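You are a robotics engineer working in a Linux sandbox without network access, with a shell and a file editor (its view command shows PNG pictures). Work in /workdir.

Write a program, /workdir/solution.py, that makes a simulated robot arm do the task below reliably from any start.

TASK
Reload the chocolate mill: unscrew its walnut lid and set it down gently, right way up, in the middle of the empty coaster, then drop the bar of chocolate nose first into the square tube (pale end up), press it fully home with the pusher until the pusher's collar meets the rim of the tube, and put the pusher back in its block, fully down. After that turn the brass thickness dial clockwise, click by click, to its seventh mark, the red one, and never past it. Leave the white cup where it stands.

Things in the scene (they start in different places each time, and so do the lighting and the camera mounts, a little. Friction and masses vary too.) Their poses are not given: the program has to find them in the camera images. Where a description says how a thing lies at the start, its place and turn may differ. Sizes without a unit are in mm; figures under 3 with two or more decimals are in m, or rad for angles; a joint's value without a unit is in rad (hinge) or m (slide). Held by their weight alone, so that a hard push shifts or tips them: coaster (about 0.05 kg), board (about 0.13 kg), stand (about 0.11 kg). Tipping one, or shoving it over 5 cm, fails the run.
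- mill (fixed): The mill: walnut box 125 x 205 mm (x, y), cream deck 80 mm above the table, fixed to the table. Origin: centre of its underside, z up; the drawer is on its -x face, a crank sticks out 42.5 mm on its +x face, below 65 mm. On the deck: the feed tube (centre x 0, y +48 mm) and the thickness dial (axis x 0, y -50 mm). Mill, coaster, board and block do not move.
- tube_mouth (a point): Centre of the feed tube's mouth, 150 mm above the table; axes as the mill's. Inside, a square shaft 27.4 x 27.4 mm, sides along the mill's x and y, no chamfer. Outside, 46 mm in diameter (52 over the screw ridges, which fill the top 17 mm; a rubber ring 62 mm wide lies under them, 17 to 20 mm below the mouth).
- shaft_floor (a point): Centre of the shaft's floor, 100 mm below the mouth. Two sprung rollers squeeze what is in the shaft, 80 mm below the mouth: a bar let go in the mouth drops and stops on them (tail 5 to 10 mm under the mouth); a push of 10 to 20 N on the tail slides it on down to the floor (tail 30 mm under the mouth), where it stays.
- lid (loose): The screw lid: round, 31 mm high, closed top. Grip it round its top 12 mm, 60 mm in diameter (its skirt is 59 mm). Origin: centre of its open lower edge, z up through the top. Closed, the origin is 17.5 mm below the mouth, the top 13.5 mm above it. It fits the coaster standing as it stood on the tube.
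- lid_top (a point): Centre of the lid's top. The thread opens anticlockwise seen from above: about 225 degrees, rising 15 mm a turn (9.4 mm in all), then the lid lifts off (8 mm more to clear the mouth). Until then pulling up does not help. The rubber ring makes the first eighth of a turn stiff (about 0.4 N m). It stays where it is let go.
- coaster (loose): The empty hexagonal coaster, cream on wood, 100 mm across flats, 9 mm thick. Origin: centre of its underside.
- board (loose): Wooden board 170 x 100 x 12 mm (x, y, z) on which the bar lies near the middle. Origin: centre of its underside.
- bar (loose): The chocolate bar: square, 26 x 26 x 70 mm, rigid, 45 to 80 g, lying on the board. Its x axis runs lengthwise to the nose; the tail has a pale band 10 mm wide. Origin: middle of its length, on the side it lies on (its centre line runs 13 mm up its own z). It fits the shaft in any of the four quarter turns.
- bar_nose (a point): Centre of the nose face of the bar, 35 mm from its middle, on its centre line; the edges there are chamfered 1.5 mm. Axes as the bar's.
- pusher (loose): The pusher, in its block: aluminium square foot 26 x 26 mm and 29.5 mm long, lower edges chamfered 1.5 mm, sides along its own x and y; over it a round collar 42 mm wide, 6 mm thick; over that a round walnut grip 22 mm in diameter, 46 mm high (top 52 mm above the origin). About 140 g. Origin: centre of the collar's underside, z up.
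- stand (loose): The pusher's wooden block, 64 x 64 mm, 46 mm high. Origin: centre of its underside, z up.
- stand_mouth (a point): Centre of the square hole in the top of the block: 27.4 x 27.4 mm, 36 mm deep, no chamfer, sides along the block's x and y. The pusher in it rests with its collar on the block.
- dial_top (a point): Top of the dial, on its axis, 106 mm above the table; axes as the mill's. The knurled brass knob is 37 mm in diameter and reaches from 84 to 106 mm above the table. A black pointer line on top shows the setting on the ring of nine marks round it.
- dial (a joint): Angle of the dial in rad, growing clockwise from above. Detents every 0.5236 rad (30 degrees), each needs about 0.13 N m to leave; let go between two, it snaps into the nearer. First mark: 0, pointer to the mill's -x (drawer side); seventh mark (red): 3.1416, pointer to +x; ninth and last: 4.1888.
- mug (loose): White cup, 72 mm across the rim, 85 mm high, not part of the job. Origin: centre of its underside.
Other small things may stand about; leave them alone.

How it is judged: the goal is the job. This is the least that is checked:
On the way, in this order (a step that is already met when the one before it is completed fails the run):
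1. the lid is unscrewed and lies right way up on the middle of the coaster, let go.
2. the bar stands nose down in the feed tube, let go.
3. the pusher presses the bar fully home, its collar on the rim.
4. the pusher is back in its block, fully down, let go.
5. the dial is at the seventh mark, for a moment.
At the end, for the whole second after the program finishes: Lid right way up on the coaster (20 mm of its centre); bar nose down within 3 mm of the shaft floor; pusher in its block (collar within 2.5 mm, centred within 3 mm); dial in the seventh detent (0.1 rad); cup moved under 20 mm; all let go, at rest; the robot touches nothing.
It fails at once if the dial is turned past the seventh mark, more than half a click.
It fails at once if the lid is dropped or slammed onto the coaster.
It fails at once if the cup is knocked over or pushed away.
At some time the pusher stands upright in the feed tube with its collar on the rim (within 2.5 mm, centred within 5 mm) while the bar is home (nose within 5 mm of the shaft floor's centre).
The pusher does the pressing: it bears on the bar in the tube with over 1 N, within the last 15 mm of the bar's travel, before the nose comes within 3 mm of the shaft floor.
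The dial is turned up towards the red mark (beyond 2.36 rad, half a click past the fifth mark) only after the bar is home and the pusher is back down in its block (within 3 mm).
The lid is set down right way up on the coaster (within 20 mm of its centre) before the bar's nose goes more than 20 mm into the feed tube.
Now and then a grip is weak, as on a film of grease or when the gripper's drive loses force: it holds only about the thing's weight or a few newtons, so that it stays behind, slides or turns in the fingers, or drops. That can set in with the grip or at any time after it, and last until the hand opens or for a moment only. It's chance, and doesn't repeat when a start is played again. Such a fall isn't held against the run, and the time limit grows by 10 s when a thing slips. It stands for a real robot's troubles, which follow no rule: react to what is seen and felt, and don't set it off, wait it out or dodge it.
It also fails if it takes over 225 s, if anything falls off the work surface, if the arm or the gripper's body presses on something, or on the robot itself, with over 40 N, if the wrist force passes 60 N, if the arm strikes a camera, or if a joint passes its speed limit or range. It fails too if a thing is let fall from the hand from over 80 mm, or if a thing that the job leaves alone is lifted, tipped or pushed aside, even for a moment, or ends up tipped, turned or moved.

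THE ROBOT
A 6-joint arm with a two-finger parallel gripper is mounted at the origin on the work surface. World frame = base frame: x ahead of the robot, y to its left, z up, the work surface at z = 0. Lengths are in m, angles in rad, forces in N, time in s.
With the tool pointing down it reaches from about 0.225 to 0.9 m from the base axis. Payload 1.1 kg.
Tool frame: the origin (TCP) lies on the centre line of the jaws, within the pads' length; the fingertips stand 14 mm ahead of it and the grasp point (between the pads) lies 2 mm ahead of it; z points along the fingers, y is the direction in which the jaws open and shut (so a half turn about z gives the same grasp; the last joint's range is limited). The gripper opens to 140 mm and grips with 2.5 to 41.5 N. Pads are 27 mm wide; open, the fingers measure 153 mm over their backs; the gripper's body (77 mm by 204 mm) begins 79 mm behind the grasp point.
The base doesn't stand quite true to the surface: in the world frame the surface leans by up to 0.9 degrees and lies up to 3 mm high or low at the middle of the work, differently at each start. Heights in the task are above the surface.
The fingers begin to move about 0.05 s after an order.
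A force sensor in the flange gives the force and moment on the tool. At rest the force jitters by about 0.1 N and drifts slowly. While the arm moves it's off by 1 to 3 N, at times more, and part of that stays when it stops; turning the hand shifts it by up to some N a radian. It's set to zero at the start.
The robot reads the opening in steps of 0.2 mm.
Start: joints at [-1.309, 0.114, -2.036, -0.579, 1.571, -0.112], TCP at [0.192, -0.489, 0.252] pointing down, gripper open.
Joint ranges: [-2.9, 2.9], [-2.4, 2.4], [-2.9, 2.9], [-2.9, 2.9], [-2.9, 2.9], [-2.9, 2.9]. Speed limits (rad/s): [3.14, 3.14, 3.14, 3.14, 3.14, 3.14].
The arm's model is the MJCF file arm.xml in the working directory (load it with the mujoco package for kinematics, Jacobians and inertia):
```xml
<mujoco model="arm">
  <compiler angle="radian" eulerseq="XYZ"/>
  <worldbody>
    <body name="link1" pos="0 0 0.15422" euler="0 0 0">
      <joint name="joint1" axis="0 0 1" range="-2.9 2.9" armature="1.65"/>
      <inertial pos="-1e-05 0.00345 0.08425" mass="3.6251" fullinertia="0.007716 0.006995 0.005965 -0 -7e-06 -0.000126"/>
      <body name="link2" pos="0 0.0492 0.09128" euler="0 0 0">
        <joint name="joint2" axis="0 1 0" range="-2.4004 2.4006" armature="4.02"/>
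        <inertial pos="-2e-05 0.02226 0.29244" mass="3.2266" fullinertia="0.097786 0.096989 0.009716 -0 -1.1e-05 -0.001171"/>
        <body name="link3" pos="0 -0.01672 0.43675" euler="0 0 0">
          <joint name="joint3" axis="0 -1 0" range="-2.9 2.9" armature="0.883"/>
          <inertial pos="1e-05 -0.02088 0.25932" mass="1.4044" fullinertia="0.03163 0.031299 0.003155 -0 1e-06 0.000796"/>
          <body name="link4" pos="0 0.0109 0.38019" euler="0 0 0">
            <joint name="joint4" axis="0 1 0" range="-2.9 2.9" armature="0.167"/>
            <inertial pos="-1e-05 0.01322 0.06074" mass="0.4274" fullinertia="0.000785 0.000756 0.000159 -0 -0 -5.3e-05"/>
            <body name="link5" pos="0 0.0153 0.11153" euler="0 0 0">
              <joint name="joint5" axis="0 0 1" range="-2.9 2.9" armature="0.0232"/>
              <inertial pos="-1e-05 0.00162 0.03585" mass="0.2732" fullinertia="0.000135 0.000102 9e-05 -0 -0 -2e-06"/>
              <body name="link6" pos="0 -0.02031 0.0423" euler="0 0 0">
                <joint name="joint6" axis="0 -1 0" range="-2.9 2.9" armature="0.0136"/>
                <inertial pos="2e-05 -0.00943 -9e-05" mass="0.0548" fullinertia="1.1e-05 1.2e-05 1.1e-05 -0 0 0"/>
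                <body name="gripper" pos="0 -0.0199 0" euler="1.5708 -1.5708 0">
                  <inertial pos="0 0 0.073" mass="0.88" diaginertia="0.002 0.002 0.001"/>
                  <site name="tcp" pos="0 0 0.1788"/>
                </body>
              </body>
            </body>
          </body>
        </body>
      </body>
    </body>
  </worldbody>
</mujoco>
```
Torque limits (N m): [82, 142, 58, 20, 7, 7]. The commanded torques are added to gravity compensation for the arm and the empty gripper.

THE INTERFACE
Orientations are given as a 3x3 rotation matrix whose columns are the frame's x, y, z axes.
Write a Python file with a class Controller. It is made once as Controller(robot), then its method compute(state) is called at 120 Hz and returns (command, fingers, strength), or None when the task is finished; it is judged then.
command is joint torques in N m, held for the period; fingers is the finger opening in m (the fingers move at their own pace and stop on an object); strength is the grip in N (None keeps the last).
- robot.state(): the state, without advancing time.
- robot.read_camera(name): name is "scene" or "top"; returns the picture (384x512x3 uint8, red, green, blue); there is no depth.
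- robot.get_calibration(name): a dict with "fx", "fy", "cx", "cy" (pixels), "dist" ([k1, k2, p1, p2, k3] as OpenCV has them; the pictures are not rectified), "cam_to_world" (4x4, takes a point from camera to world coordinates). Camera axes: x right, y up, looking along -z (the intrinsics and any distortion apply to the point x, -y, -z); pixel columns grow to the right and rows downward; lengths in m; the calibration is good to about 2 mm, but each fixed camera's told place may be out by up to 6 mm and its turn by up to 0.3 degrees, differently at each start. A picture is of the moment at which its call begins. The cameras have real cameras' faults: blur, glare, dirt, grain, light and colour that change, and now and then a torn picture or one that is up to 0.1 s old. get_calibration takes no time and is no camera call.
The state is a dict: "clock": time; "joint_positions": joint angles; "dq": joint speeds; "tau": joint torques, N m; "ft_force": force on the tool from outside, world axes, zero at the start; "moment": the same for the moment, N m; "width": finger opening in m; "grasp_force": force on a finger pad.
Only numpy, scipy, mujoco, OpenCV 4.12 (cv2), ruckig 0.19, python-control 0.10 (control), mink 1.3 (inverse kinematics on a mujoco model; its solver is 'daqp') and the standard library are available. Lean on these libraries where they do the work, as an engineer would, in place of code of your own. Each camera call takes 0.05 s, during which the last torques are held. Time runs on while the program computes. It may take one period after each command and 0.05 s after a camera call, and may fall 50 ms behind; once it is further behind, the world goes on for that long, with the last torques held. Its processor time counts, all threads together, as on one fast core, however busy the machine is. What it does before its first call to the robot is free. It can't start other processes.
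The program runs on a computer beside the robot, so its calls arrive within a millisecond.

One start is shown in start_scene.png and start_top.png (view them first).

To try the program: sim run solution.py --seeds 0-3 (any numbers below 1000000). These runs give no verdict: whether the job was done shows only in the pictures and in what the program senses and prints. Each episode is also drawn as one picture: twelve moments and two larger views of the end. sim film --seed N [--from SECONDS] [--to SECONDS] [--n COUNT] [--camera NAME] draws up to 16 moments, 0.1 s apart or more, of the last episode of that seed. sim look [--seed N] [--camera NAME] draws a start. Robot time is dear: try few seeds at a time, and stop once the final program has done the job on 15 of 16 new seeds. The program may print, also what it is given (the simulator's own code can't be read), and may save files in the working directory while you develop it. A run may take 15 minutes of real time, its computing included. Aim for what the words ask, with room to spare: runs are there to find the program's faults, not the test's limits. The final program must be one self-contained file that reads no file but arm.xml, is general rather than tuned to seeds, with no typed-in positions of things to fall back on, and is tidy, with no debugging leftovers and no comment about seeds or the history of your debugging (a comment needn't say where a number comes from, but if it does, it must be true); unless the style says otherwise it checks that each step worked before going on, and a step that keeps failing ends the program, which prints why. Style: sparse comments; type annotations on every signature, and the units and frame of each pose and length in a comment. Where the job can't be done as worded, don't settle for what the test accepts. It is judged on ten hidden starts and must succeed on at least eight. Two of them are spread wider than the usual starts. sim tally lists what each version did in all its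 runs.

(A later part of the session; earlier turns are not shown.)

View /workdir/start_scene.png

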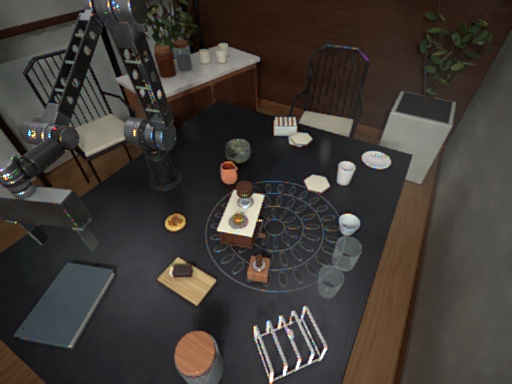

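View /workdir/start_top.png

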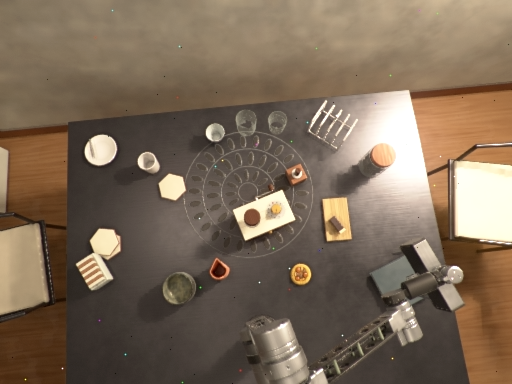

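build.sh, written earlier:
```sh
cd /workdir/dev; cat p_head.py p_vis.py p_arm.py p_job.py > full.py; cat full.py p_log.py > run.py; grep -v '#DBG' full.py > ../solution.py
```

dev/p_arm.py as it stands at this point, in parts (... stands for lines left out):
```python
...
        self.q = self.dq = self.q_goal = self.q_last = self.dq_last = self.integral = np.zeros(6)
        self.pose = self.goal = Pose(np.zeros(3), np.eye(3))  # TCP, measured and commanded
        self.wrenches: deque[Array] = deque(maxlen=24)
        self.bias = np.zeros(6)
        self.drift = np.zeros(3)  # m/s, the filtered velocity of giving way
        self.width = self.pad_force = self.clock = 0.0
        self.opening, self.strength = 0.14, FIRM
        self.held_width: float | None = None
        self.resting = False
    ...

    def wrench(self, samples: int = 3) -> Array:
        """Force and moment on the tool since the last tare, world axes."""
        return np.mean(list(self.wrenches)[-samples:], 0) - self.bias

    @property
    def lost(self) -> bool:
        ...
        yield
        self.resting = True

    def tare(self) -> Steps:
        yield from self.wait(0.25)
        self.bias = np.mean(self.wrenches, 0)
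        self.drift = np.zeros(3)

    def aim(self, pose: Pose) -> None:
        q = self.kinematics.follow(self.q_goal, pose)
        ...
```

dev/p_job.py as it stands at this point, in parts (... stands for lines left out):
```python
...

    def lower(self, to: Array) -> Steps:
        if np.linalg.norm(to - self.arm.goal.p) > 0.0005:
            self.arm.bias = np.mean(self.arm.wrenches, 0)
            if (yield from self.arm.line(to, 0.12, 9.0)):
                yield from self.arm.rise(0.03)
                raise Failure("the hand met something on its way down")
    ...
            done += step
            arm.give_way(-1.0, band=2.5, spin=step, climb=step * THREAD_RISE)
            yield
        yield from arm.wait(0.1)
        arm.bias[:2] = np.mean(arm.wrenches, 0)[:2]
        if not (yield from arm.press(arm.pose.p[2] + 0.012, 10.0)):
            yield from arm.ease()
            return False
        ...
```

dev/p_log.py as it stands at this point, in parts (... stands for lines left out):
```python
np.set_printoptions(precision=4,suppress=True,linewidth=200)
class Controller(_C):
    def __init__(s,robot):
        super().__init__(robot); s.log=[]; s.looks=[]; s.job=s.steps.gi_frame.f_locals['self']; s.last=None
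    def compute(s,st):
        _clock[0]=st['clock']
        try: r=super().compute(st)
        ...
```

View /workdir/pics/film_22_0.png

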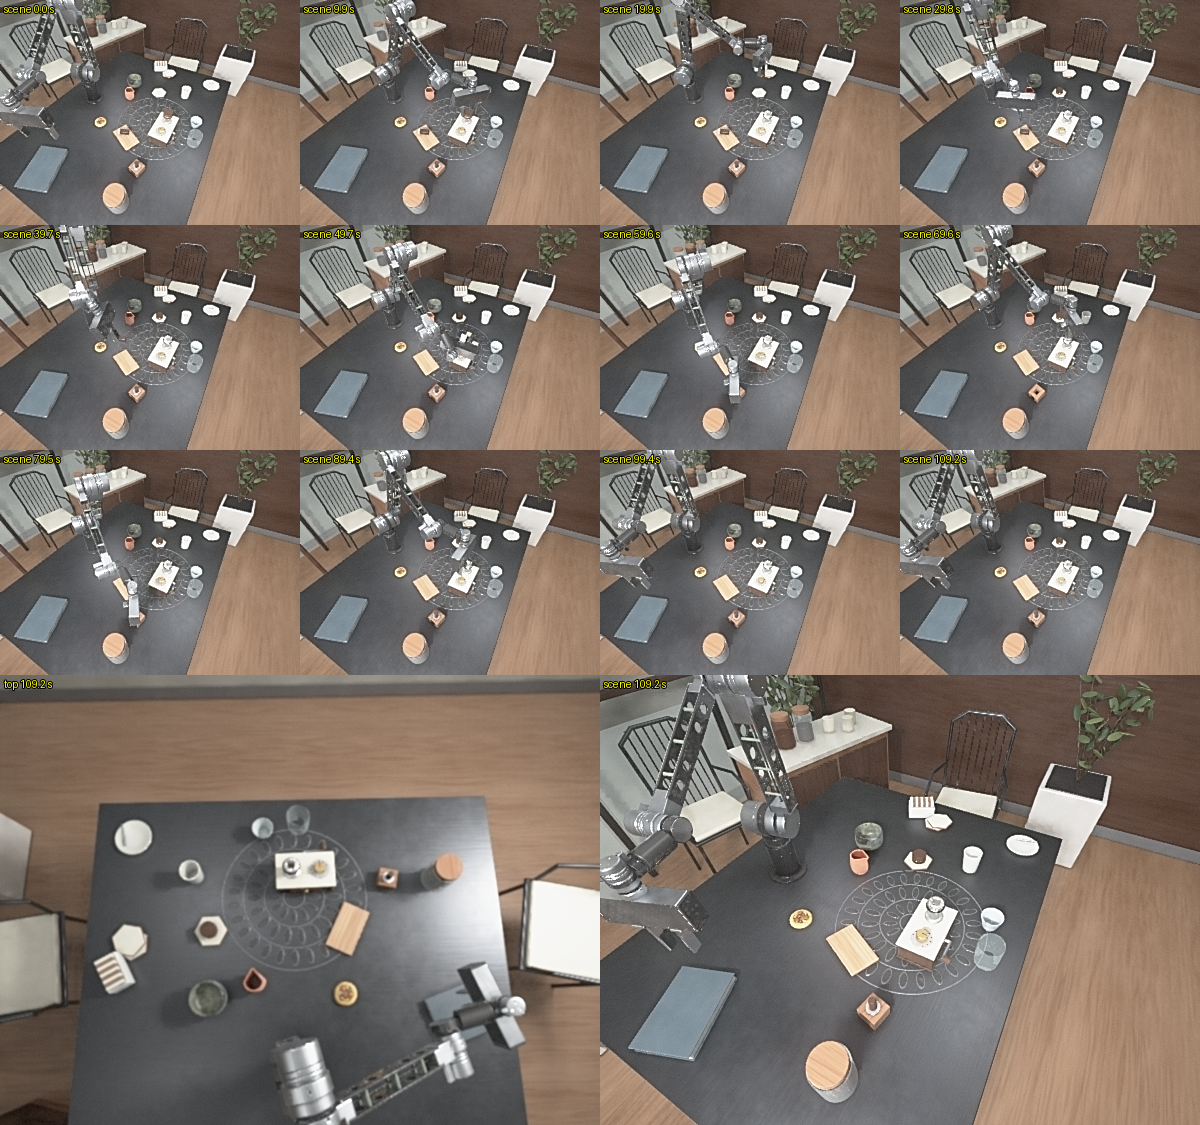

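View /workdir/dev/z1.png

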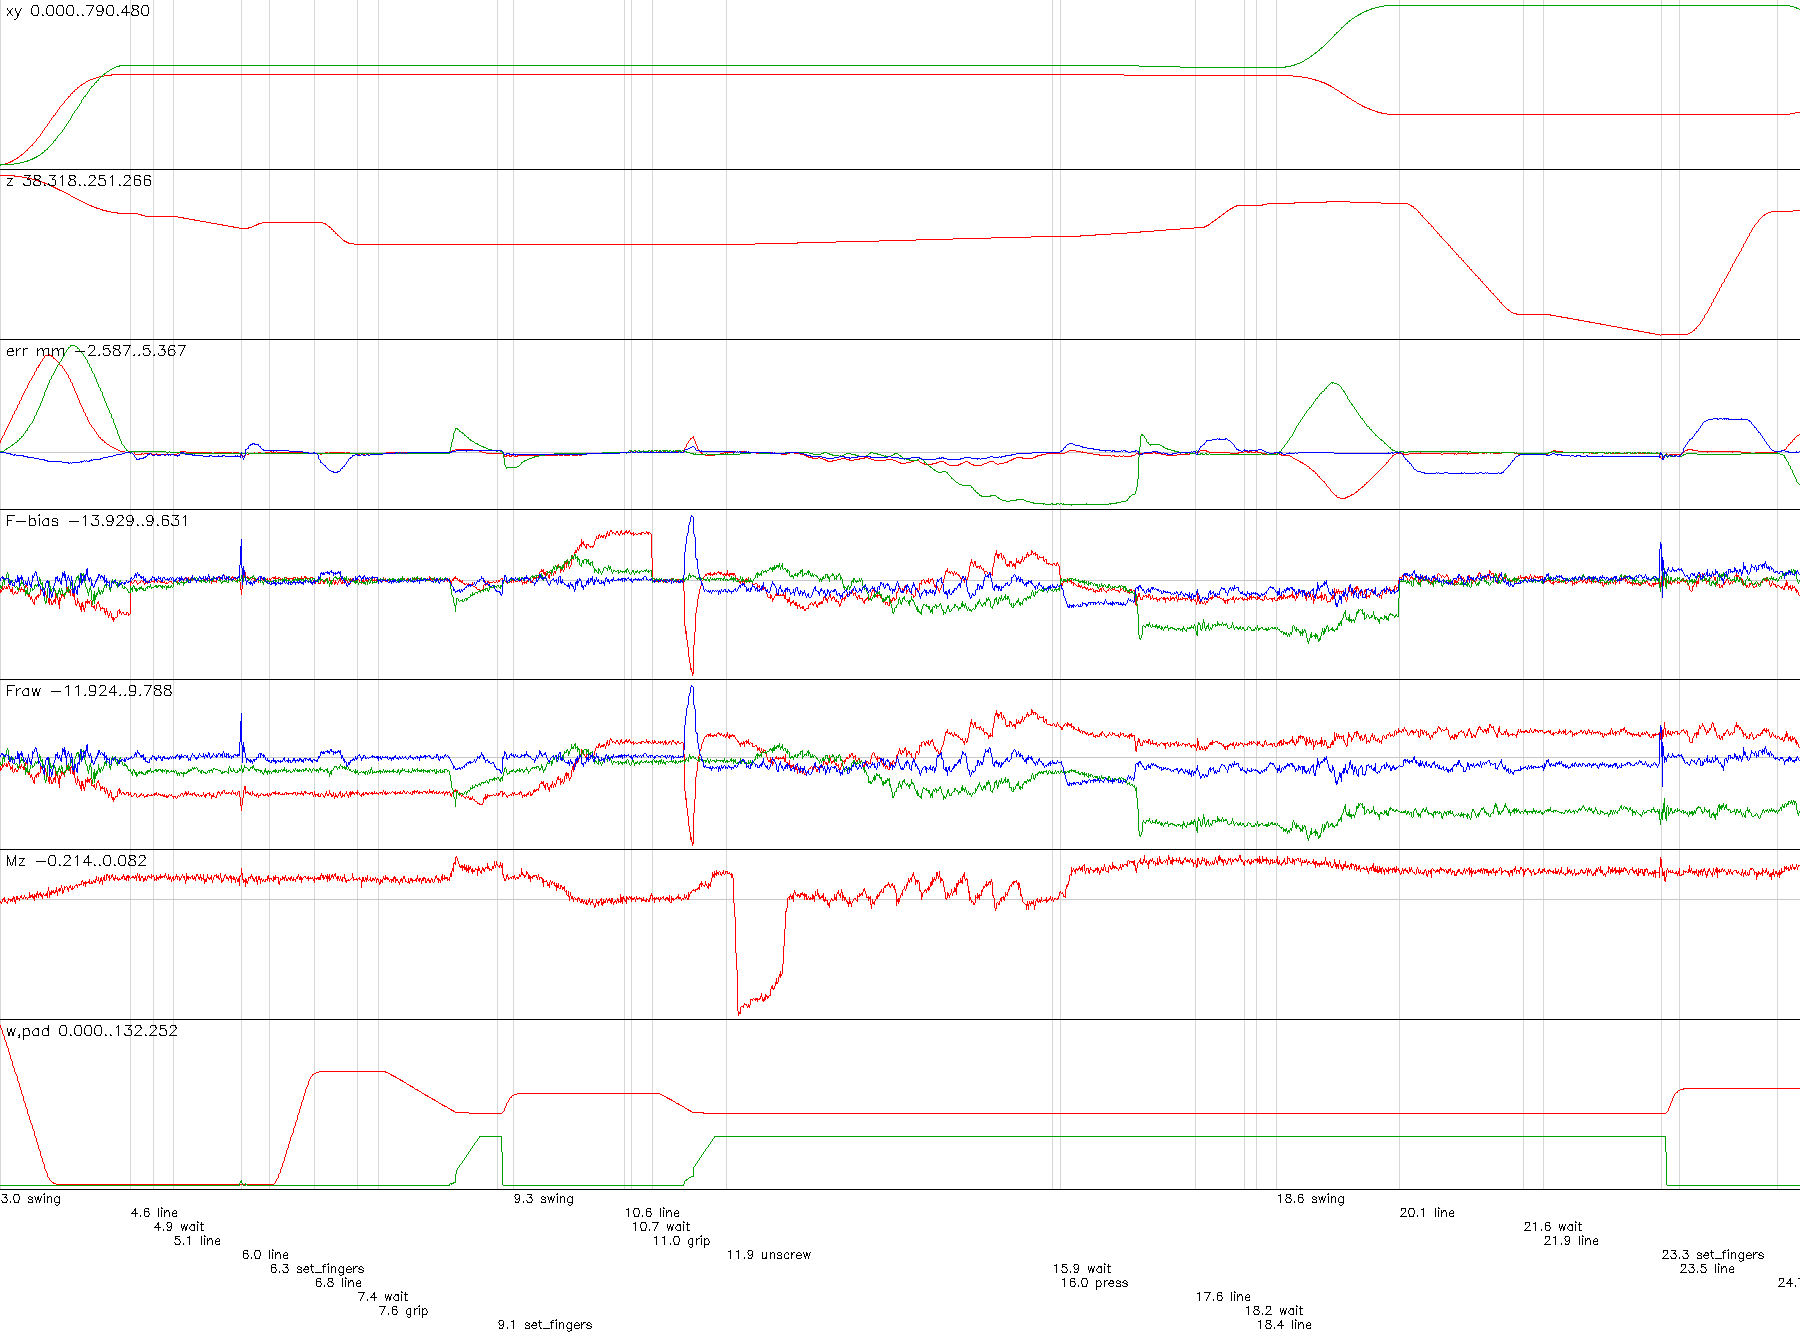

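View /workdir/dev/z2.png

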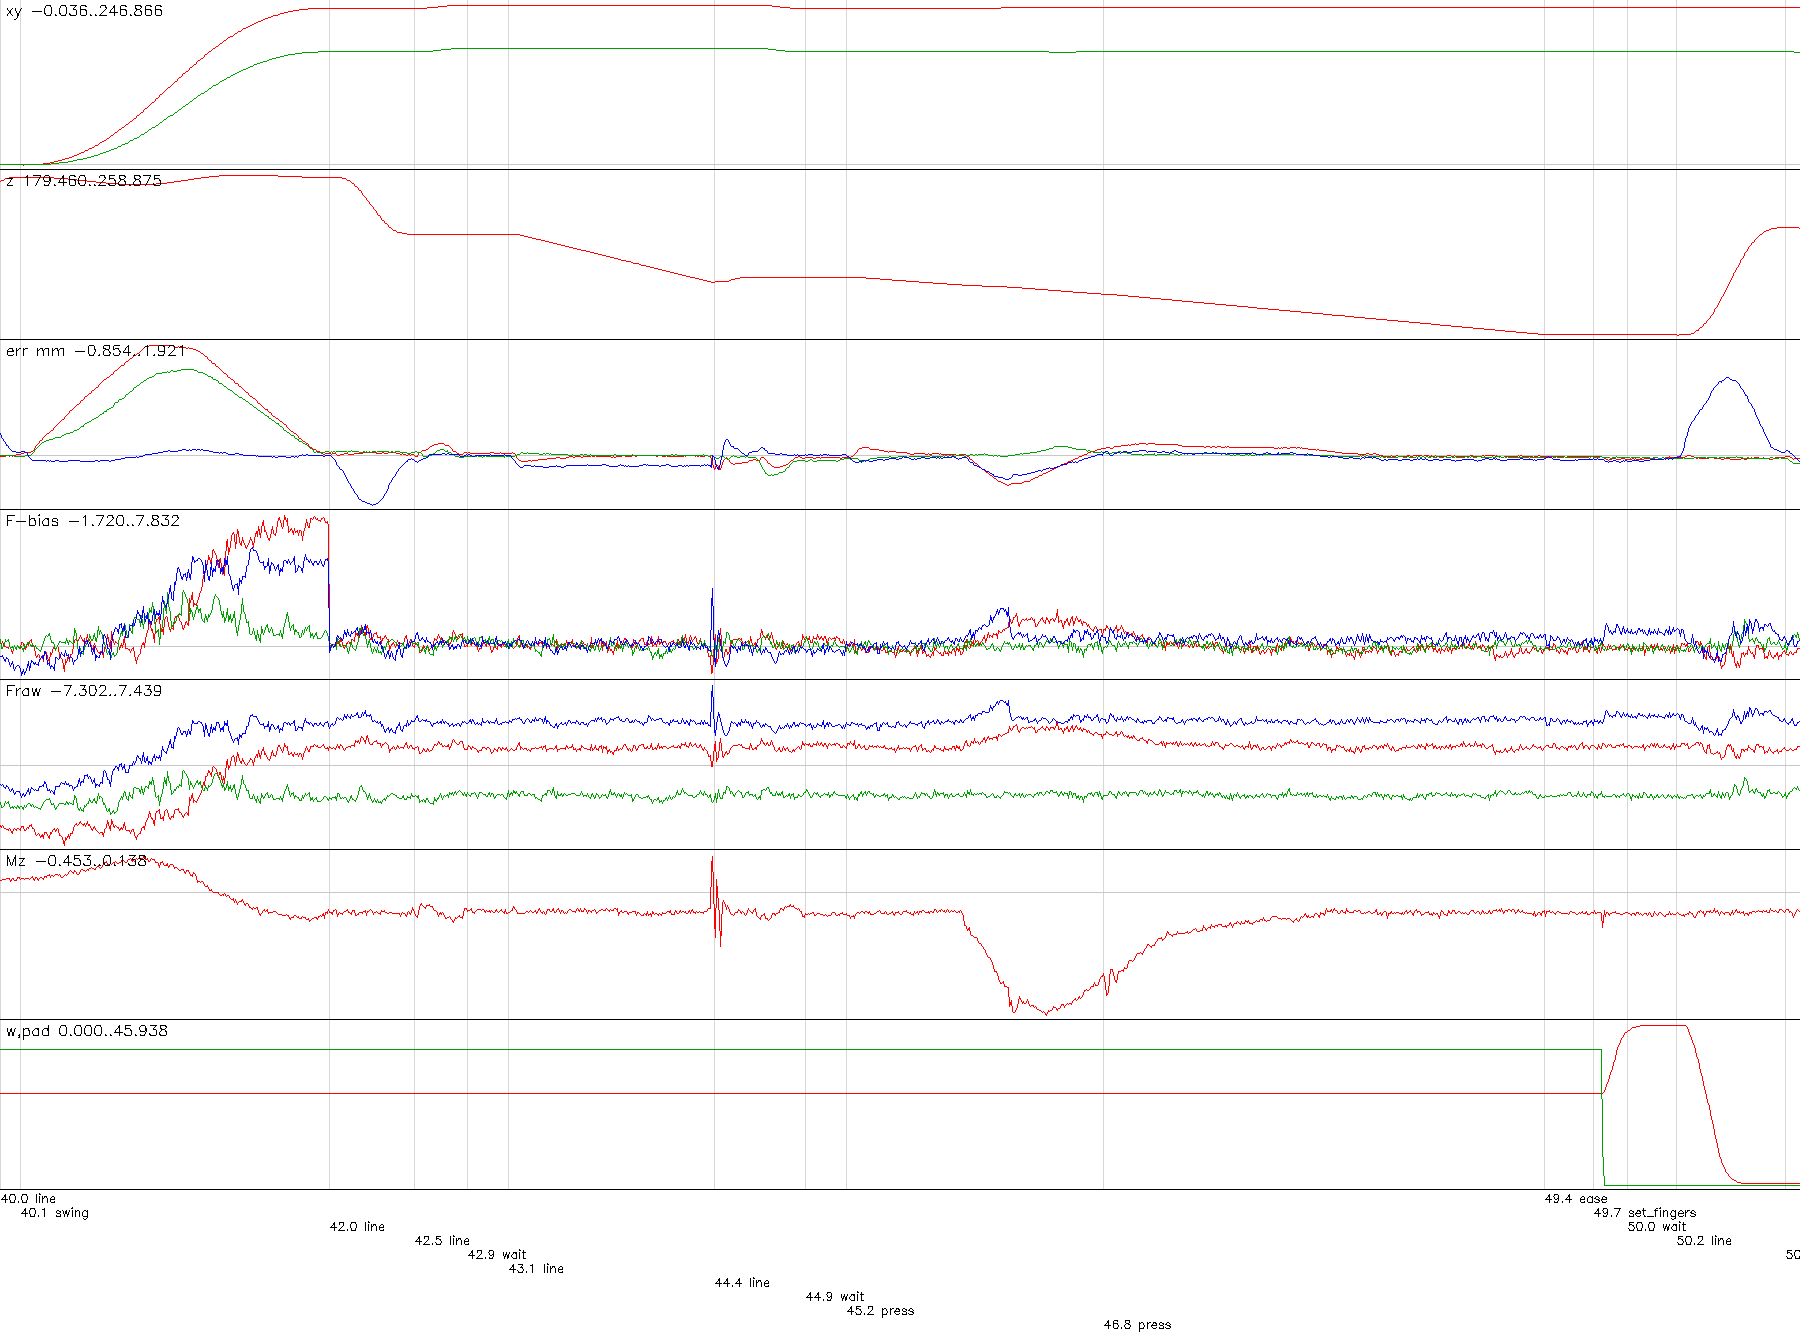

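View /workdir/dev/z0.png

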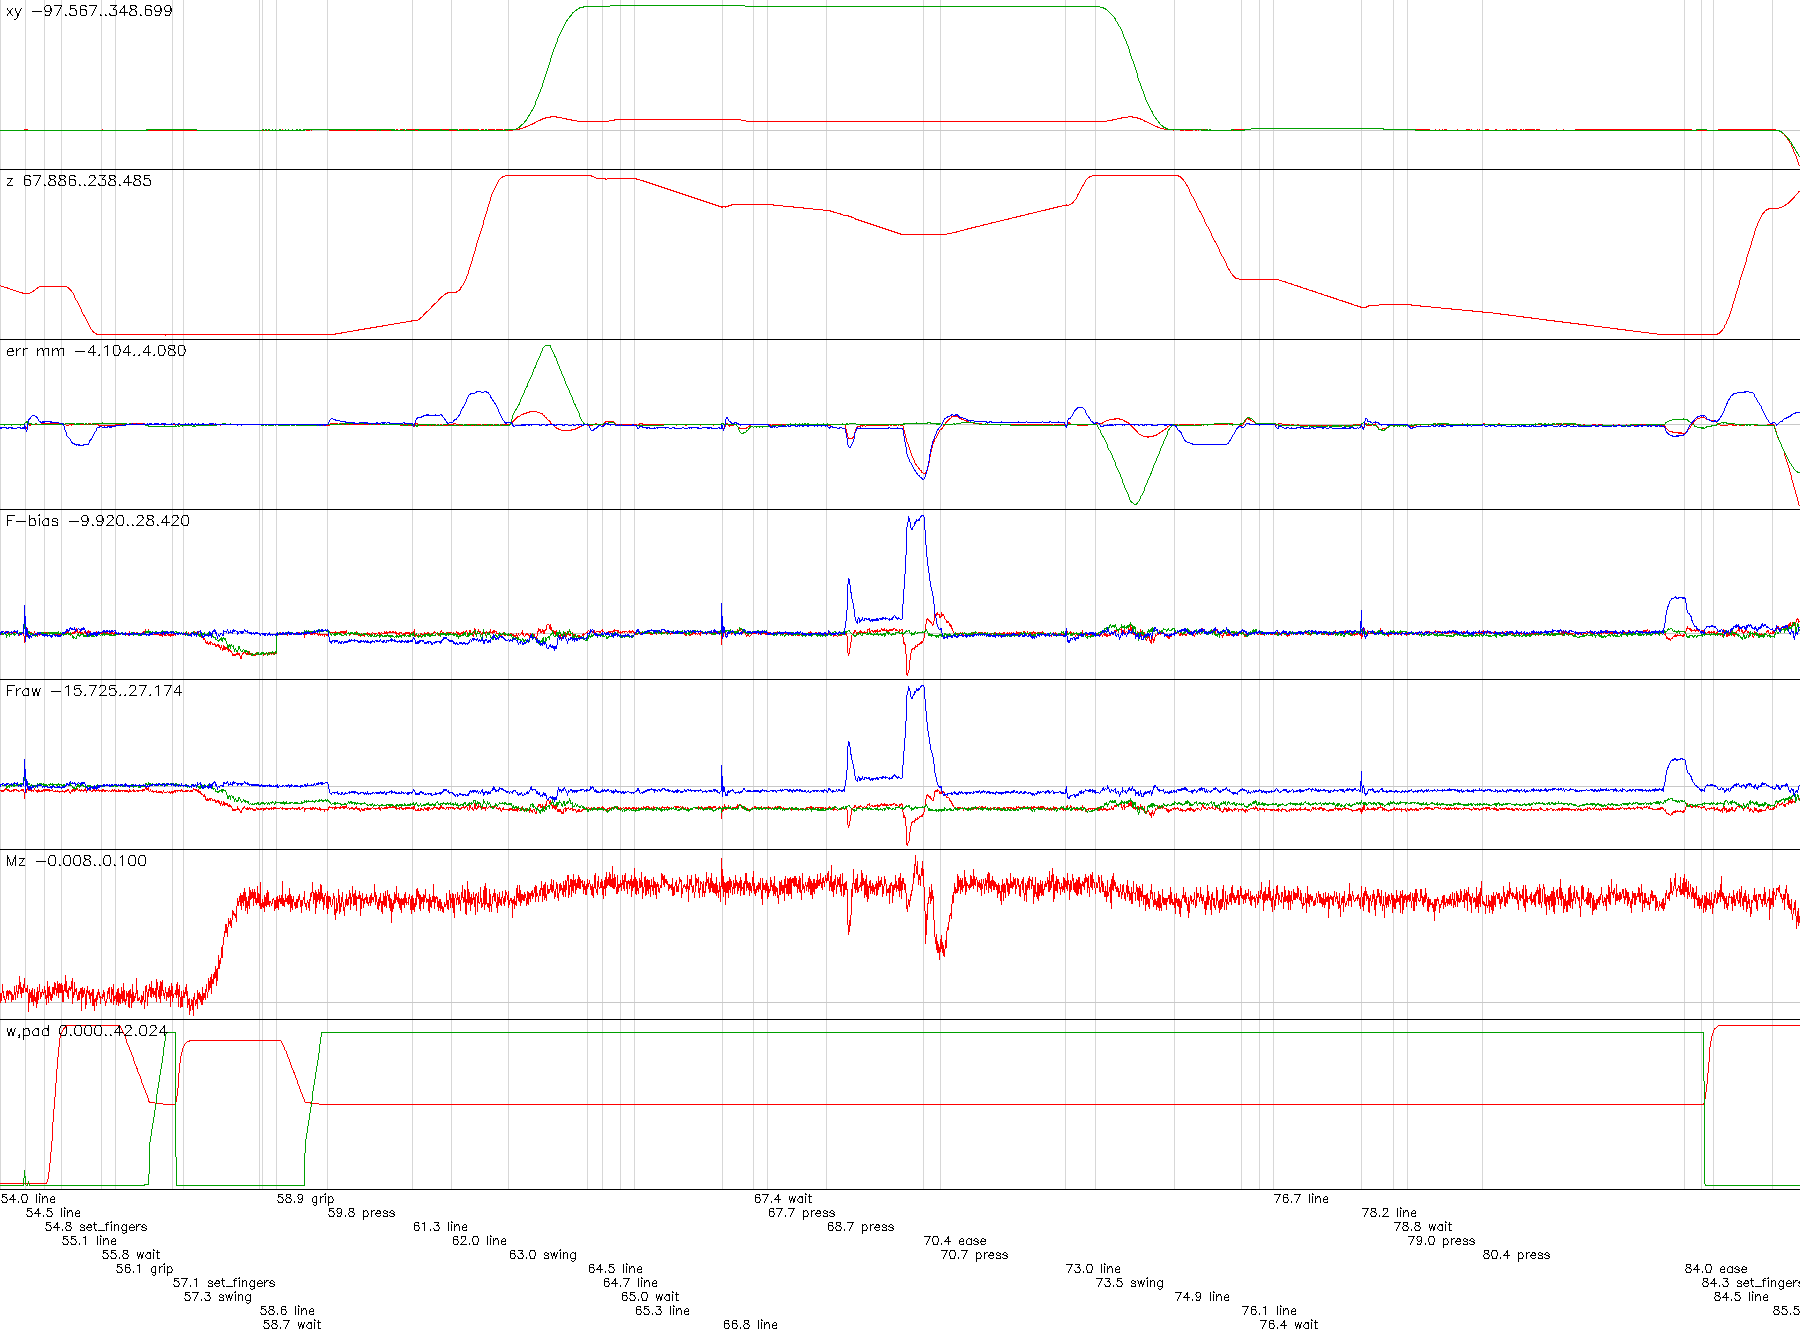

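```bash
cd /workdir/dev; python3 - <<'E'
s=open('p_arm.py').read()
s=s.replace('''        self.bias = np.zeros(6)
''','''        self.bias = np.zeros(6)
        self.tares: list[tuple[Array, Array]] = []  # tool axes and force reading, with nothing touched
        self.turning_bias = np.zeros(3)  # N, the part of the sensor's offset that is fixed in the tool frame
''')
s=s.replace('''        return np.mean(list(self.wrenches)[-samples:], 0) - self.bias
''','''        turned = (self.pose.R - self.tares[-1][0]) @ self.turning_bias if self.tares else np.zeros(3)
        return np.mean(list(self.wrenches)[-samples:], 0) - self.bias - np.r_[turned[:2], 0, 0, 0, 0]
''')
s=s.replace('''    def tare(self) -> Steps:
        yield from self.wait(0.25)
        self.bias = np.mean(self.wrenches, 0)
        self.drift = np.zeros(3)
''','''    def tare(self, settle: float = 0.25) -> Steps:
        yield from self.wait(settle)
        self.bias, self.drift = np.mean(self.wrenches, 0), np.zeros(3)
        self.tares.append((self.pose.R, self.bias[:3]))
        axes, forces = (np.array(column)[:, :2] for column in zip(*self.tares))
        axes, forces = (axes - axes.mean(0)).reshape(-1, 3), (forces - forces.mean(0)).ravel()
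        self.turning_bias = np.linalg.solve(axes.T @ axes + 0.02 * np.eye(3), axes.T @ forces)
''')
open('p_arm.py','w').write(s)
s=open('p_job.py').read()
s=s.replace("            self.arm.bias = np.mean(self.arm.wrenches, 0)\n","            yield from self.arm.tare(0.05)\n")
s=s.replace("        yield from arm.wait(0.1)\n        arm.bias[:2] = np.mean(arm.wrenches, 0)[:2]\n","")
open('p_job.py','w').write(s)
s=open('p_log.py').read()
s=s.replace("s.last=None\n","s.last=None; s.steps=s.wrap(s.steps)\n    def wrap(s,g):\n        try: yield from g\n        except (Dropped,Failure) as e:\n            print('EXC',repr(e),[f.name for f in traceback.extract_tb(e.__traceback__)]); yield from s.arm.wait(1.0); s.arm.held_width=None; yield from s.job.look()\n")
open('p_log.py','w').write(s)
E
sh build.sh; cd ..; time sim run dev/run.py --seeds 1-8
```

```text
seed 1: ran (111.87 s, 2.11 s of it while the program computed)
  peaks (forces smoothed over 0.04 s; joint_speed as a share of its limit): {'wrist_N': 26.51, 'joint_speed': 0.76}
  printed:
       1.1 mill [0.617  0.0746 0.    ] 0.313877001438768 coaster [0.5673 0.2606 0.    ] block [ 0.6787 -0.1769  0.    ] 0.39935618630243186 [ 0.4  0.5 10.1  1.1  0.   0.   0.   0.1  0.1]
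       6.1 feel_top 0.1635 0.16230484538234236
       6.1 correct [-0.     -0.     -0.0012]
      12.0 correct [ 0.0053 -0.0066  0.    ]
      22.7 lid down 0.03180484538234235 0.032867367302557404
      27.0 lid (0.8653928313585126, 0.060797638785946476) [0.0024 0.0002 0.009 ]
      27.0 bar [ 0.5171 -0.3523  0.0108] 0.2508620154786034 block [ 0.6838 -0.1836 -0.0012] 0.39646438206191
      27.0 plan 0.854 [-0.822  0.728 -2.081 -1.41   1.876 -1.047] [-0.22   0.641 -1.468  0.412  2.513  0.524] 0.168 0.349 0.213
      31.3 feel_top 0.03680484538234235 0.03826727533391129
      43.9 rim 0.2004888856740415 0.19731787386036295
      49.6 entered (0, -1) [ 0.001  -0.0038 -0.0092]
      52.3 bar in True [0.6112 0.1013 0.1713]
      57.6 feel_top 0.09680484538234238 0.09604468189951508
      62.7 pusher at [-0.0001 -0.0001 -0.0307]
      69.7 rim 0.20030484538234233 0.20021366603552437
      71.5 entered (0, 0) [-0.     -0.     -0.0036]
      73.3 pressed 0.02963210900156399 [-1.4284 -0.4709 28.8125  0.0932  0.6595  0.0405]
      81.0 rim 0.09554468189951508 0.09546966585883862
      83.1 entered (0, 0) [ 0.     -0.     -0.0051]
      86.6 stowed 0.029443499014079832 [-0.3341 -0.2097  8.5158  0.0825  0.1831 -0.0047]
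      90.5 dial [ 0.1  0.4 12.1  1.2  0.   0.   0.   0.1  0.1] [0. 0. 1. 0. 0. 0. 0. 0. 0.]
      95.7 click [-0.02 -0.02  0.01  0.09  0.19  0.15  0.13  0.11  0.1   0.06  0.03 -0.07 -0.01 -0.09 -0.07 -0.11 -0.18 -0.12 -0.05 -0.03 -0.04]
      96.8 click [-0.06 -0.04  0.01  0.08  0.18  0.13  0.07  0.06  0.03 -0.   -0.04 -0.04 -0.05 -0.07 -0.1  -0.12 -0.15 -0.15 -0.07 -0.05 -0.06]
      97.7 click [-0.07 -0.05 -0.01  0.08  0.08  0.14  0.08  0.03  0.02 -0.01 -0.04 -0.1  -0.08 -0.09 -0.14 -0.15 -0.16 -0.17 -0.17]
     101.3 dial [ 1.2  0.2  0.   0.   0.  16.5  0.7  0.   0. ] [0. 0. 0. 0. 0. 1. 0. 0. 0.]
     106.4 click [-0.01 -0.01  0.03  0.09  0.19  0.14  0.14  0.11  0.09  0.06  0.04 -0.05 -0.01 -0.05 -0.16 -0.11 -0.17 -0.11 -0.12]
     110.1 dial [ 0.7  1.1  0.1  0.   0.   0.  15.6  0.8  0. ] [0. 0. 0. 0. 0. 0. 1. 0. 0.]
    log /workdir/dev/logs/8004713595.pkl
seed 2: ran (43.99 s, 1.48 s of it while the program computed)
  peaks (forces smoothed over 0.04 s; joint_speed as a share of its limit): {'wrist_N': 19.04, 'joint_speed': 0.73}
  printed:
       1.1 mill [0.6173 0.0153 0.    ] -0.28516625149430075 coaster [0.3584 0.3404 0.    ] block [ 0.6218 -0.1922  0.    ] 0.208894372182044 [ 0.   0.6 17.9  1.1  0.   0.   0.   0.   0.1]
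       6.0 feel_top 0.1635 0.16392317320578714
       6.0 correct [0.     0.     0.0004]
      11.8 correct [-0.005  -0.0029  0.    ]
      23.0 lid down 0.03342317320578714 0.0357663448513274
      27.6 lid (0.8819784484245156, 0.3707608462589549) [-0.0011  0.0008  0.009 ]
      27.6 bar [ 0.4599 -0.3334  0.0124] 0.12459429830039087 block [ 0.6168 -0.1951  0.0004] 0.211949391469732
      27.6 plan 0.894 [-0.868  0.687 -2.259 -1.572  1.861 -0.964] [ 0.288  0.761 -1.236  0.554  0.661 -0.487] 0.147 0.349 0.21
      32.1 feel_top 0.03842317320578713 0.03389111564570953
      39.7 EXC Dropped() ['wrap', 'run', 'load_bar', 'travel']
    log /workdir/dev/logs/7998029725.pkl
seed 3: ran (108.87 s, 2.42 s of it while the program computed)
  peaks (forces smoothed over 0.04 s; joint_speed as a share of its limit): {'wrist_N': 26.86, 'joint_speed': 0.77}
  printed:
       1.1 mill [0.5847 0.0148 0.    ] 0.06098579115469874 coaster [0.481  0.2468 0.    ] block [ 0.6767 -0.2317  0.    ] 1.4295554795926402 [ 0.   0.  16.6  0.   0.   0.   0.   0.1  0.2]
       6.5 feel_top 0.1635 0.1623947408600309
       6.5 correct [-0.     -0.     -0.0011]
      12.3 correct [-0.0015  0.0037  0.    ]
      23.3 lid down 0.031894740860030885 0.03148331038718025
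      27.6 lid (0.9065103632751896, 0.32368548458134994) [-0.0017  0.      0.009 ]
      27.6 bar [ 0.569  -0.3527  0.0109] 0.6289498269616465 block [ 0.6753 -0.2281 -0.0011] 1.427308974809225
      27.6 plan 0.889 [-0.779  0.759 -1.878 -1.125  1.915 -1.398] [-0.34   0.5   -1.756  0.135  2.616  0.678] 0.083 0.349 0.221
      32.1 feel_top 0.03689474086003088 0.034941098129677675
      44.8 rim 0.20057878118116254 0.19925353465127665
      47.1 entered (0, 0) [ 0.     -0.0001 -0.0074]
      49.8 bar in True [0.5808 0.0573 0.1732]
      55.1 feel_top 0.09689474086003089 0.09706897773656466
      60.1 pusher at [ 0.     -0.     -0.0298]
      67.1 rim 0.20039474086003087 0.20054902078712616
      69.0 entered (0, 0) [-0.     -0.     -0.0034]
      70.7 pressed 0.029745672033608894 [-2.3128  0.0405 28.7202  0.0527  0.5236  0.008 ]
      78.4 rim 0.09656897773656466 0.0966869813306844
      80.5 entered (0, 0) [-0.     -0.0001 -0.0049]
      84.1 stowed 0.029624656118238807 [-0.5534  0.6467  8.7391  0.1472  0.0661 -0.002 ]
      88.0 dial [ 0.   0.  16.   0.   0.   0.   0.   0.   0.3] [0. 0. 1. 0. 0. 0. 0. 0. 0.]
      93.0 click [-0.    0.    0.05  0.15  0.15  0.15  0.11  0.07  0.04  0.01 -0.02 -0.01 -0.03 -0.09 -0.07 -0.08 -0.11 -0.08 -0.    0.01  0.  ]
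      94.1 click [ 0.    0.02  0.06  0.15  0.13  0.16  0.12  0.09  0.07  0.02 -0.01  0.02 -0.01 -0.04 -0.09 -0.08 -0.12 -0.08  0.    0.01  0.01]
      95.0 click [ 0.    0.03  0.05  0.12  0.19  0.18  0.1   0.11  0.09  0.06  0.04  0.01 -0.03 -0.05 -0.07 -0.09 -0.1  -0.1  -0.11]
      98.5 dial [ 0.2  0.   0.   0.   1.8 13.1  0.   0.   0. ] [0. 0. 0. 0. 0. 1. 0. 0. 0.]
     103.5 click [ 0.    0.01  0.05  0.16  0.14  0.17  0.09  0.14  0.09  0.07  0.03 -0.05  0.01 -0.06 -0.1  -0.14 -0.17 -0.08 -0.11]
     107.1 dial [ 0.5  0.   0.   0.   0.2  4.5 13.1  0.   0. ] [0. 0. 0. 0. 0. 0. 1. 0. 0.]
    log /workdir/dev/logs/8002480430.pkl
seed 4: ran (107.71 s, 1.93 s of it while the program computed)
  peaks (forces smoothed over 0.04 s; joint_speed as a share of its limit): {'wrist_N': 26.4, 'joint_speed': 0.77}
  printed:
       1.1 mill [0.4928 0.0537 0.    ] -0.29715593842819976 coaster [0.6051 0.2531 0.    ] block [ 0.5557 -0.2222  0.    ] 1.275727718311114 [ 0.   0.   0.  13.8  2.6  0.   0.   0.   0. ]
       5.8 feel_top 0.1635 0.16633359152517704
       5.8 correct [0.     0.     0.0028]
      11.5 correct [ 0.0062 -0.001   0.    ]
      22.6 lid down 0.03583359152517704 0.0347139956554777
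      26.9 lid (0.9062745983096065, 0.40098304168731924) [-0.0001 -0.0003  0.009 ]
      26.9 bar [ 0.3753 -0.3238  0.0148] 0.0933155477789425 block [ 0.5619 -0.2232  0.0028] 1.2753802521650368
      26.9 plan 0.752 [-0.998  0.637 -2.447 -1.68   1.879 -1.066] [-0.032  0.778 -1.151  0.852  1.82   0.093] 0.124 0.349 0.214
      30.9 feel_top 0.04083359152517704 0.043125113561847686
      43.8 rim 0.2045176317853303 0.20397978948501735
      46.1 entered (0, 0) [-0.     -0.     -0.0066]
      48.8 bar in True [0.5216 0.0959 0.178 ]
      54.4 feel_top 0.10083359152517703 0.10119402659328454
      59.5 pusher at [ 0.     -0.     -0.0296]
      66.7 rim 0.20433359152517702 0.20415179601954234
      68.6 entered (0, 0) [-0.     -0.     -0.0037]
      70.3 pressed 0.029565813836204297 [-1.1273  0.0943 28.684   0.0883  0.6303  0.0238]
      78.1 rim 0.10069402659328454 0.10055756109342617
      80.3 entered (0, 0) [-0.      0.     -0.0052]
      83.8 stowed 0.029400674356376694 [-0.0216  0.2085  8.2911  0.0579  0.1336  0.0007]
      87.6 dial [ 0.   0.   0.  13.9  2.4  0.   0.   0.   0. ] [0. 0. 0. 1. 0. 0. 0. 0. 0.]
      92.8 click [ 0.01  0.    0.04  0.14  0.13  0.15  0.12  0.1   0.07  0.02 -0.03 -0.03 -0.02 -0.05 -0.12 -0.09 -0.1  -0.1  -0.02  0.    0.  ]
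      93.7 click [-0.    0.01  0.05  0.09  0.14  0.12  0.1   0.07  0.04  0.   -0.02 -0.07 -0.01 -0.07 -0.13 -0.11 -0.16 -0.12 -0.14]
      97.3 dial [0.  0.  0.  0.  7.4 8.5 0.2 0.  0. ] [0. 0. 0. 0. 0. 1. 0. 0. 0.]
     102.4 click [ 0.    0.01  0.05  0.12  0.13  0.16  0.13  0.09  0.06  0.03 -0.03 -0.02  0.   -0.08 -0.14 -0.1  -0.14 -0.14 -0.12]
     106.0 dial [ 0.2  0.   0.   0.   0.   2.3 13.7  0.   0. ] [0. 0. 0. 0. 0. 0. 1. 0. 0.]
    log /workdir/dev/logs/7998216649.pkl
seed 5: ran (107.94 s, 2.15 s of it while the program computed)
  peaks (forces smoothed over 0.04 s; joint_speed as a share of its limit): {'wrist_N': 27.45, 'joint_speed': 0.74}
  printed:
       1.1 mill [0.4425 0.0009 0.    ] 0.12017180401394716 coaster [0.5392 0.3243 0.    ] block [ 0.5375 -0.1677  0.    ] 1.3808678311775562 [ 0.   0.   0.  19.2  2.   0.   0.   0.   0.2]
       6.3 feel_top 0.1635 0.16340282083523752
       6.3 correct [-0.     -0.     -0.0001]
      11.8 correct [ 0.0008 -0.      0.    ]
      22.7 lid down 0.03290282083523752 0.03705776808287059
      27.1 lid (0.9020878463254174, 0.43665287261748137) [ 0.0015 -0.0004  0.009 ]
      27.1 bar [ 0.3632 -0.2715  0.0119] -0.5070855573959167 block [ 0.5383 -0.1678 -0.0001] 1.383304511896612
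      27.1 plan 0.854 [-0.822  0.682 -2.586 -1.946  1.651 -0.305] [ 0.025  0.696 -1.35   0.833  1.479 -0.025] 0.041 0.262 0.208
      31.5 feel_top 0.03790282083523751 0.03381920819861235
      44.1 rim 0.2014204588789547 0.20199237368891468
      46.5 entered (0, 0) [-0.      0.0001 -0.0055]
      49.2 bar in True [0.4463 0.0499 0.1759]
      55.0 feel_top 0.0979028208352375 0.09508571739542136
      60.1 pusher at [ 0.      0.0001 -0.0328]
      67.1 rim 0.2014028208352375 0.20148198750496993
      68.9 entered (0, 0) [-0.     -0.     -0.0034]
      70.7 pressed 0.029699188789319902 [-1.5493 -0.3441 29.1095 -0.0637  0.6395  0.0282]
      78.4 rim 0.09458571739542136 0.09460927023930857
      80.6 entered (0, 0) [-0.    -0.    -0.005]
      84.2 stowed 0.02953183226331324 [-0.0996  0.1633  8.9164  0.0628  0.1832 -0.0054]
      88.1 dial [ 0.   0.   0.  20.7  1.   0.   0.   0.   0.5] [0. 0. 0. 1. 0. 0. 0. 0. 0.]
      93.3 click [-0.02 -0.02  0.03  0.12  0.18  0.16  0.13  0.11  0.07  0.04  0.02 -0.02 -0.08 -0.06 -0.09 -0.11 -0.14 -0.16 -0.08 -0.05 -0.05]
      94.2 click [-0.06 -0.05 -0.01  0.06  0.17  0.1   0.08  0.07  0.04  0.   -0.01 -0.04 -0.08 -0.1  -0.13 -0.14 -0.15 -0.16 -0.15]
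      97.7 dial [ 0.   0.   0.   0.   1.  18.4  0.   0.   0. ] [0. 0. 0. 0. 0. 1. 0. 0. 0.]
     102.6 click [-0.01 -0.01  0.04  0.1   0.17  0.15  0.12  0.09  0.09  0.04  0.01 -0.04 -0.09 -0.08 -0.1  -0.12 -0.13 -0.14 -0.14]
     106.1 dial [ 0.3  0.1  0.   0.   0.   0.2 15.7  0.4  0. ] [0. 0. 0. 0. 0. 0. 1. 0. 0.]
    log /workdir/dev/logs/8088990891.pkl
seed 6: ran (108.51 s, 1.81 s of it while the program computed)
  peaks (forces smoothed over 0.04 s; joint_speed as a share of its limit): {'wrist_N': 27.13, 'joint_speed': 0.83}
  printed:
       1.1 mill [0.4971 0.0197 0.    ] 0.2061463919604599 coaster [0.3918 0.2284 0.    ] block [ 0.5819 -0.328   0.    ] 1.4526610017382864 [0.  0.  8.6 1.3 0.  0.  0.  0.1 0.1]
       5.8 feel_top 0.16349999999999998 0.16650584480613814
       5.8 correct [0.    0.    0.003]
      11.4 correct [0.0026 0.0013 0.    ]
      22.4 lid down 0.036005844806138165 0.037891915794954045
      26.7 lid (0.8910668235906477, 0.2961941132386971) [-0.0007  0.0001  0.009 ]
      26.7 bar [ 0.4253 -0.333   0.015 ] 2.7885115277847468 block [ 0.5845 -0.3268  0.003 ] 1.4526475502839082
      26.7 plan 0.932 [-0.703  0.648 -1.817 -0.482  1.425 -0.32 ] [-0.355  0.354 -1.907  0.162  2.445 -2.55 ] 0.034 0.436 0.214
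      30.9 feel_top 0.041005844806138156 0.040641127093520565
      43.4 rim 0.20485108132961816 0.20721342719367886
      45.9 entered (0, 0) [-0.0011 -0.0002 -0.0037]
      48.5 bar in True [0.4903 0.059  0.1812]
      54.1 feel_top 0.10100584480613817 0.09893399665501955
      59.2 pusher at [-0.0001 -0.     -0.0321]
      66.4 rim 0.20450584480613812 0.20433151990275075
      68.3 entered (0, 0) [-0.     -0.     -0.0037]
      70.1 pressed 0.031399765455435186 [-1.6267 -0.2142 28.9137 -0.0711  0.9505 -0.032 ]
      78.2 rim 0.09843399665501955 0.09636522991915664
      80.4 entered (0, 0) [-0.     -0.     -0.0071]
      83.8 stowed 0.029340897144553735 [-0.3571  0.3902  8.7899  0.0966  0.2535 -0.0021]
      87.7 dial [0.  0.  9.6 1.7 0.  0.  0.  0.1 0.2] [0. 0. 1. 0. 0. 0. 0. 0. 0.]
      92.8 click [ 0.    0.01  0.04  0.14  0.13  0.15  0.13  0.11  0.09  0.08  0.06 -0.04  0.01 -0.02 -0.06 -0.05 -0.08 -0.07  0.03  0.05  0.05]
      93.8 click [ 0.04  0.07  0.12  0.15  0.24  0.18  0.18  0.15  0.14  0.13  0.11  0.06  0.02  0.03  0.02 -0.01 -0.02 -0.02  0.07  0.09  0.09]
      94.7 click [ 0.08  0.1   0.14  0.24  0.21  0.24  0.21  0.18  0.17  0.16  0.14  0.1   0.06  0.05  0.02  0.01 -0.   -0.   -0.01]
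      98.3 dial [ 0.1  0.   0.   0.   0.1 11.1  0.   0.3  0. ] [0. 0. 0. 0. 0. 1. 0. 0. 0.]
     103.3 click [ 0.01  0.    0.03  0.1   0.21  0.15  0.11  0.11  0.09  0.06  0.03  0.01 -0.03  0.03 -0.02 -0.11 -0.05 -0.09 -0.06]
     106.8 dial [ 0.3  0.   0.   0.   0.   1.7 18.1  0.2  0. ] [0. 0. 0. 0. 0. 0. 1. 0. 0.]
    log /workdir/dev/logs/8171762610.pkl
seed 7: ran (113.62 s, 1.99 s of it while the program computed)
  peaks (forces smoothed over 0.04 s; joint_speed as a share of its limit): {'wrist_N': 27.0, 'joint_speed': 0.74}
  printed:
       1.1 mill [0.4854 0.1315 0.    ] -0.187351718680594 coaster [0.4678 0.3394 0.    ] block [ 0.6224 -0.3396  0.    ] 1.2249688751922219 [12.3  0.   0.   0.   0.2  0.7  0.6  0.3  0. ]
       5.9 feel_top 0.16349999999999998 0.16703233784226118
       5.9 correct [0.     0.     0.0035]
      11.6 correct [ 0.0015 -0.0016  0.    ]
      22.4 lid down 0.0365323378422612 0.039062185125533194
      26.8 lid (0.9232865885292176, 0.3406000684929836) [-0.0004 -0.001   0.009 ]
      26.8 bar [ 0.5026 -0.2503  0.0155] -0.9201737762746887 block [ 0.6238 -0.3412  0.0035] 1.2197859644259756
      26.8 plan 0.675 [-0.5    0.724 -2.306 -1.781  1.431  0.397] [ 0.11   0.778 -1.149  0.851  1.85   0.104] 0.082 0.349 0.191
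      31.5 feel_top 0.04153233784226121 0.03636078264591654
      44.9 rim 0.20521637811770646 0.20300819641169757
      47.2 entered (0, 0) [-0.     -0.     -0.0082]
      49.8 bar in True [0.5046 0.1754 0.177 ]
      55.7 feel_top 0.10153233784226123 0.09613562127803581
      60.8 pusher at [ 0.      0.0001 -0.0354]
      68.2 rim 0.20503233784226116 0.20511071571916714
      70.1 entered (0, 0) [ 0.      0.     -0.0035]
      71.8 pressed 0.029727045046840594 [-1.6452 -1.1184 29.0101 -0.1704  0.5639  0.0369]
      80.0 rim 0.0956356212780358 0.0956901128410658
      82.2 entered (0, 0) [-0.    -0.    -0.005]
      85.8 stowed 0.029601006916703698 [-0.5259  0.3607  8.3741  0.0871  0.1595  0.0115]
      89.6 dial [10.3  0.   0.   0.   0.2  0.8  0.6  0.2  0. ] [1. 0. 0. 0. 0. 0. 0. 0. 0.]
      95.1 click [ 0.    0.02  0.07  0.11  0.17  0.15  0.13  0.1   0.09  0.07  0.04 -0.05  0.01 -0.04 -0.08 -0.12 -0.11 -0.09 -0.01  0.    0.01]
      96.1 click [-0.    0.01  0.05  0.11  0.18  0.12  0.16  0.1   0.07  0.05  0.   -0.05 -0.02 -0.1  -0.07 -0.12 -0.13 -0.1  -0.02 -0.01  0.  ]
      97.1 click [-0.02 -0.    0.04  0.08  0.17  0.13  0.11  0.07  0.04  0.01 -0.02 -0.08 -0.06 -0.11 -0.17 -0.11 -0.16 -0.12 -0.04 -0.02 -0.02]
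      98.1 click [-0.03 -0.    0.03  0.09  0.11  0.11  0.07  0.05  0.02 -0.   -0.04 -0.08 -0.07 -0.07 -0.09 -0.13 -0.14 -0.13 -0.05 -0.01 -0.02]
      99.0 click [-0.03 -0.01  0.03  0.07  0.16  0.1   0.09  0.06  0.05  0.03 -0.   -0.03 -0.06 -0.09 -0.13 -0.14 -0.15 -0.15 -0.13]
     102.8 dial [ 0.   0.   0.   0.   0.3 12.9  0.   0.   0. ] [0. 0. 0. 0. 0. 1. 0. 0. 0.]
     108.1 click [ 0.    0.01  0.06  0.15  0.15  0.13  0.12  0.11  0.08  0.06  0.04 -0.02 -0.05 -0.02 -0.07 -0.09 -0.13 -0.13 -0.11]
     111.8 dial [0.1 0.  0.  0.  0.4 1.4 9.7 0.7 0. ] [0. 0. 0. 0. 0. 0. 1. 0. 0.]
    log /workdir/dev/logs/8185036050.pkl
seed 8: ran (112.41 s, 2.1 s of it while the program computed)
  peaks (forces smoothed over 0.04 s; joint_speed as a share of its limit): {'wrist_N': 26.9, 'joint_speed': 0.74}
  printed:
       1.1 mill [0.4871 0.1287 0.    ] -0.23742048340077335 coaster [0.3431 0.3446 0.    ] block [ 0.6218 -0.3101  0.    ] 1.4310147551474361 [14.9  0.2  0.   0.   0.5  1.5  0.1  0.1  0. ]
       6.3 feel_top 0.16349999999999998 0.16314979836881383
       6.3 correct [-0.     -0.     -0.0004]
      12.2 correct [-0.0023  0.0043  0.    ]
      23.3 lid down 0.03264979836881385 0.03305790828502722
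      27.8 lid (0.8800559159994443, 0.14404657200678156) [0.0009 0.0017 0.009 ]
      27.8 bar [ 0.402  -0.1906  0.0116] -1.2017860620420393 block [ 0.6194 -0.3058 -0.0004] 1.4221061357079914
      27.8 plan 0.743 [-0.431  0.71  -2.575 -1.97   1.33   0.74 ] [ 0.099  0.772 -1.172  0.83   1.886  0.119] 0.09 0.349 0.201
      32.2 feel_top 0.037649798368813846 0.03857670432044212
      44.7 rim 0.2013338386527559 0.20336860797490006
      47.0 entered (0, 0) [ 0.    -0.    -0.004]
      49.7 bar in True [0.5047 0.1775 0.1773]
      55.3 feel_top 0.09764979836881382 0.09763099553501099
      60.4 pusher at [ 0.   -0.   -0.03]
      67.8 rim 0.2011497983688138 0.20109480951698452
      69.7 entered (0, 0) [ 0.     -0.     -0.0036]
      71.4 pressed 0.02957242092772594 [-1.4796 -0.9432 28.9496 -0.239   0.8096 -0.0319]
      79.5 rim 0.09713099553501099 0.09707110249765571
      81.6 entered (0, 0) [-0.      0.     -0.0051]
      85.1 stowed 0.029469314756595283 [-0.5799  0.3873  8.8389  0.1073  0.1416 -0.0049]
      88.8 dial [16.5  0.1  0.   0.   0.7  1.8  0.   0.   0. ] [1. 0. 0. 0. 0. 0. 0. 0. 0.]
      94.1 click [ 0.    0.    0.05  0.1   0.2   0.13  0.12  0.09  0.05  0.01 -0.03 -0.03 -0.03 -0.06 -0.07 -0.09 -0.15 -0.11 -0.02 -0.   -0.01]
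      95.1 click [-0.01  0.01  0.04  0.1   0.16  0.15  0.11  0.12  0.1   0.08  0.05  0.03 -0.06 -0.01 -0.05 -0.09 -0.06 -0.1  -0.    0.01 -0.  ]
      96.1 click [ 0.    0.01  0.04  0.11  0.23  0.16  0.19  0.12  0.11  0.1   0.06  0.06 -0.03  0.02 -0.02 -0.05 -0.08 -0.06  0.02  0.05  0.04]
      97.2 click [ 0.03  0.05  0.08  0.16  0.18  0.21  0.2   0.16  0.14  0.12  0.1   0.08  0.03  0.03  0.   -0.02 -0.04 -0.02  0.06  0.08  0.08]
      98.1 click [ 0.07  0.08  0.13  0.17  0.29  0.21  0.21  0.19  0.17  0.15  0.12  0.1   0.07  0.02 -0.    0.01 -0.    0.   -0.  ]
     101.8 dial [ 0.1  0.   0.2  0.   1.8 12.6  0.   0.   0. ] [0. 0. 0. 0. 0. 1. 0. 0. 0.]
     107.0 click [-0.    0.    0.04  0.1   0.22  0.13  0.13  0.1   0.07  0.04  0.01 -0.05 -0.04 -0.07 -0.08 -0.1  -0.11 -0.09 -0.14]
     110.7 dial [ 0.2  0.1  0.   0.   0.2  3.1 16.2  0.   0. ] [0. 0. 0. 0. 0. 0. 1. 0. 0.]
    log /workdir/dev/logs/8193397876.pkl
seed 1 drawn, picture: /workdir/pics/film_30_1.png
seed 2 drawn, picture: /workdir/pics/film_30_2.png
seed 3 drawn, picture: /workdir/pics/film_30_3.png
seed 4 drawn, picture: /workdir/pics/film_30_4.png
seed 5 drawn, picture: /workdir/pics/film_30_5.png
seed 6 drawn, picture: /workdir/pics/film_30_6.png
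seed 7 drawn, picture: /workdir/pics/film_30_7.png
seed 8 drawn, picture: /workdir/pics/film_30_8.png
8 run

real	6m25.187s
user	0m0.035s
sys	0m0.005s
```

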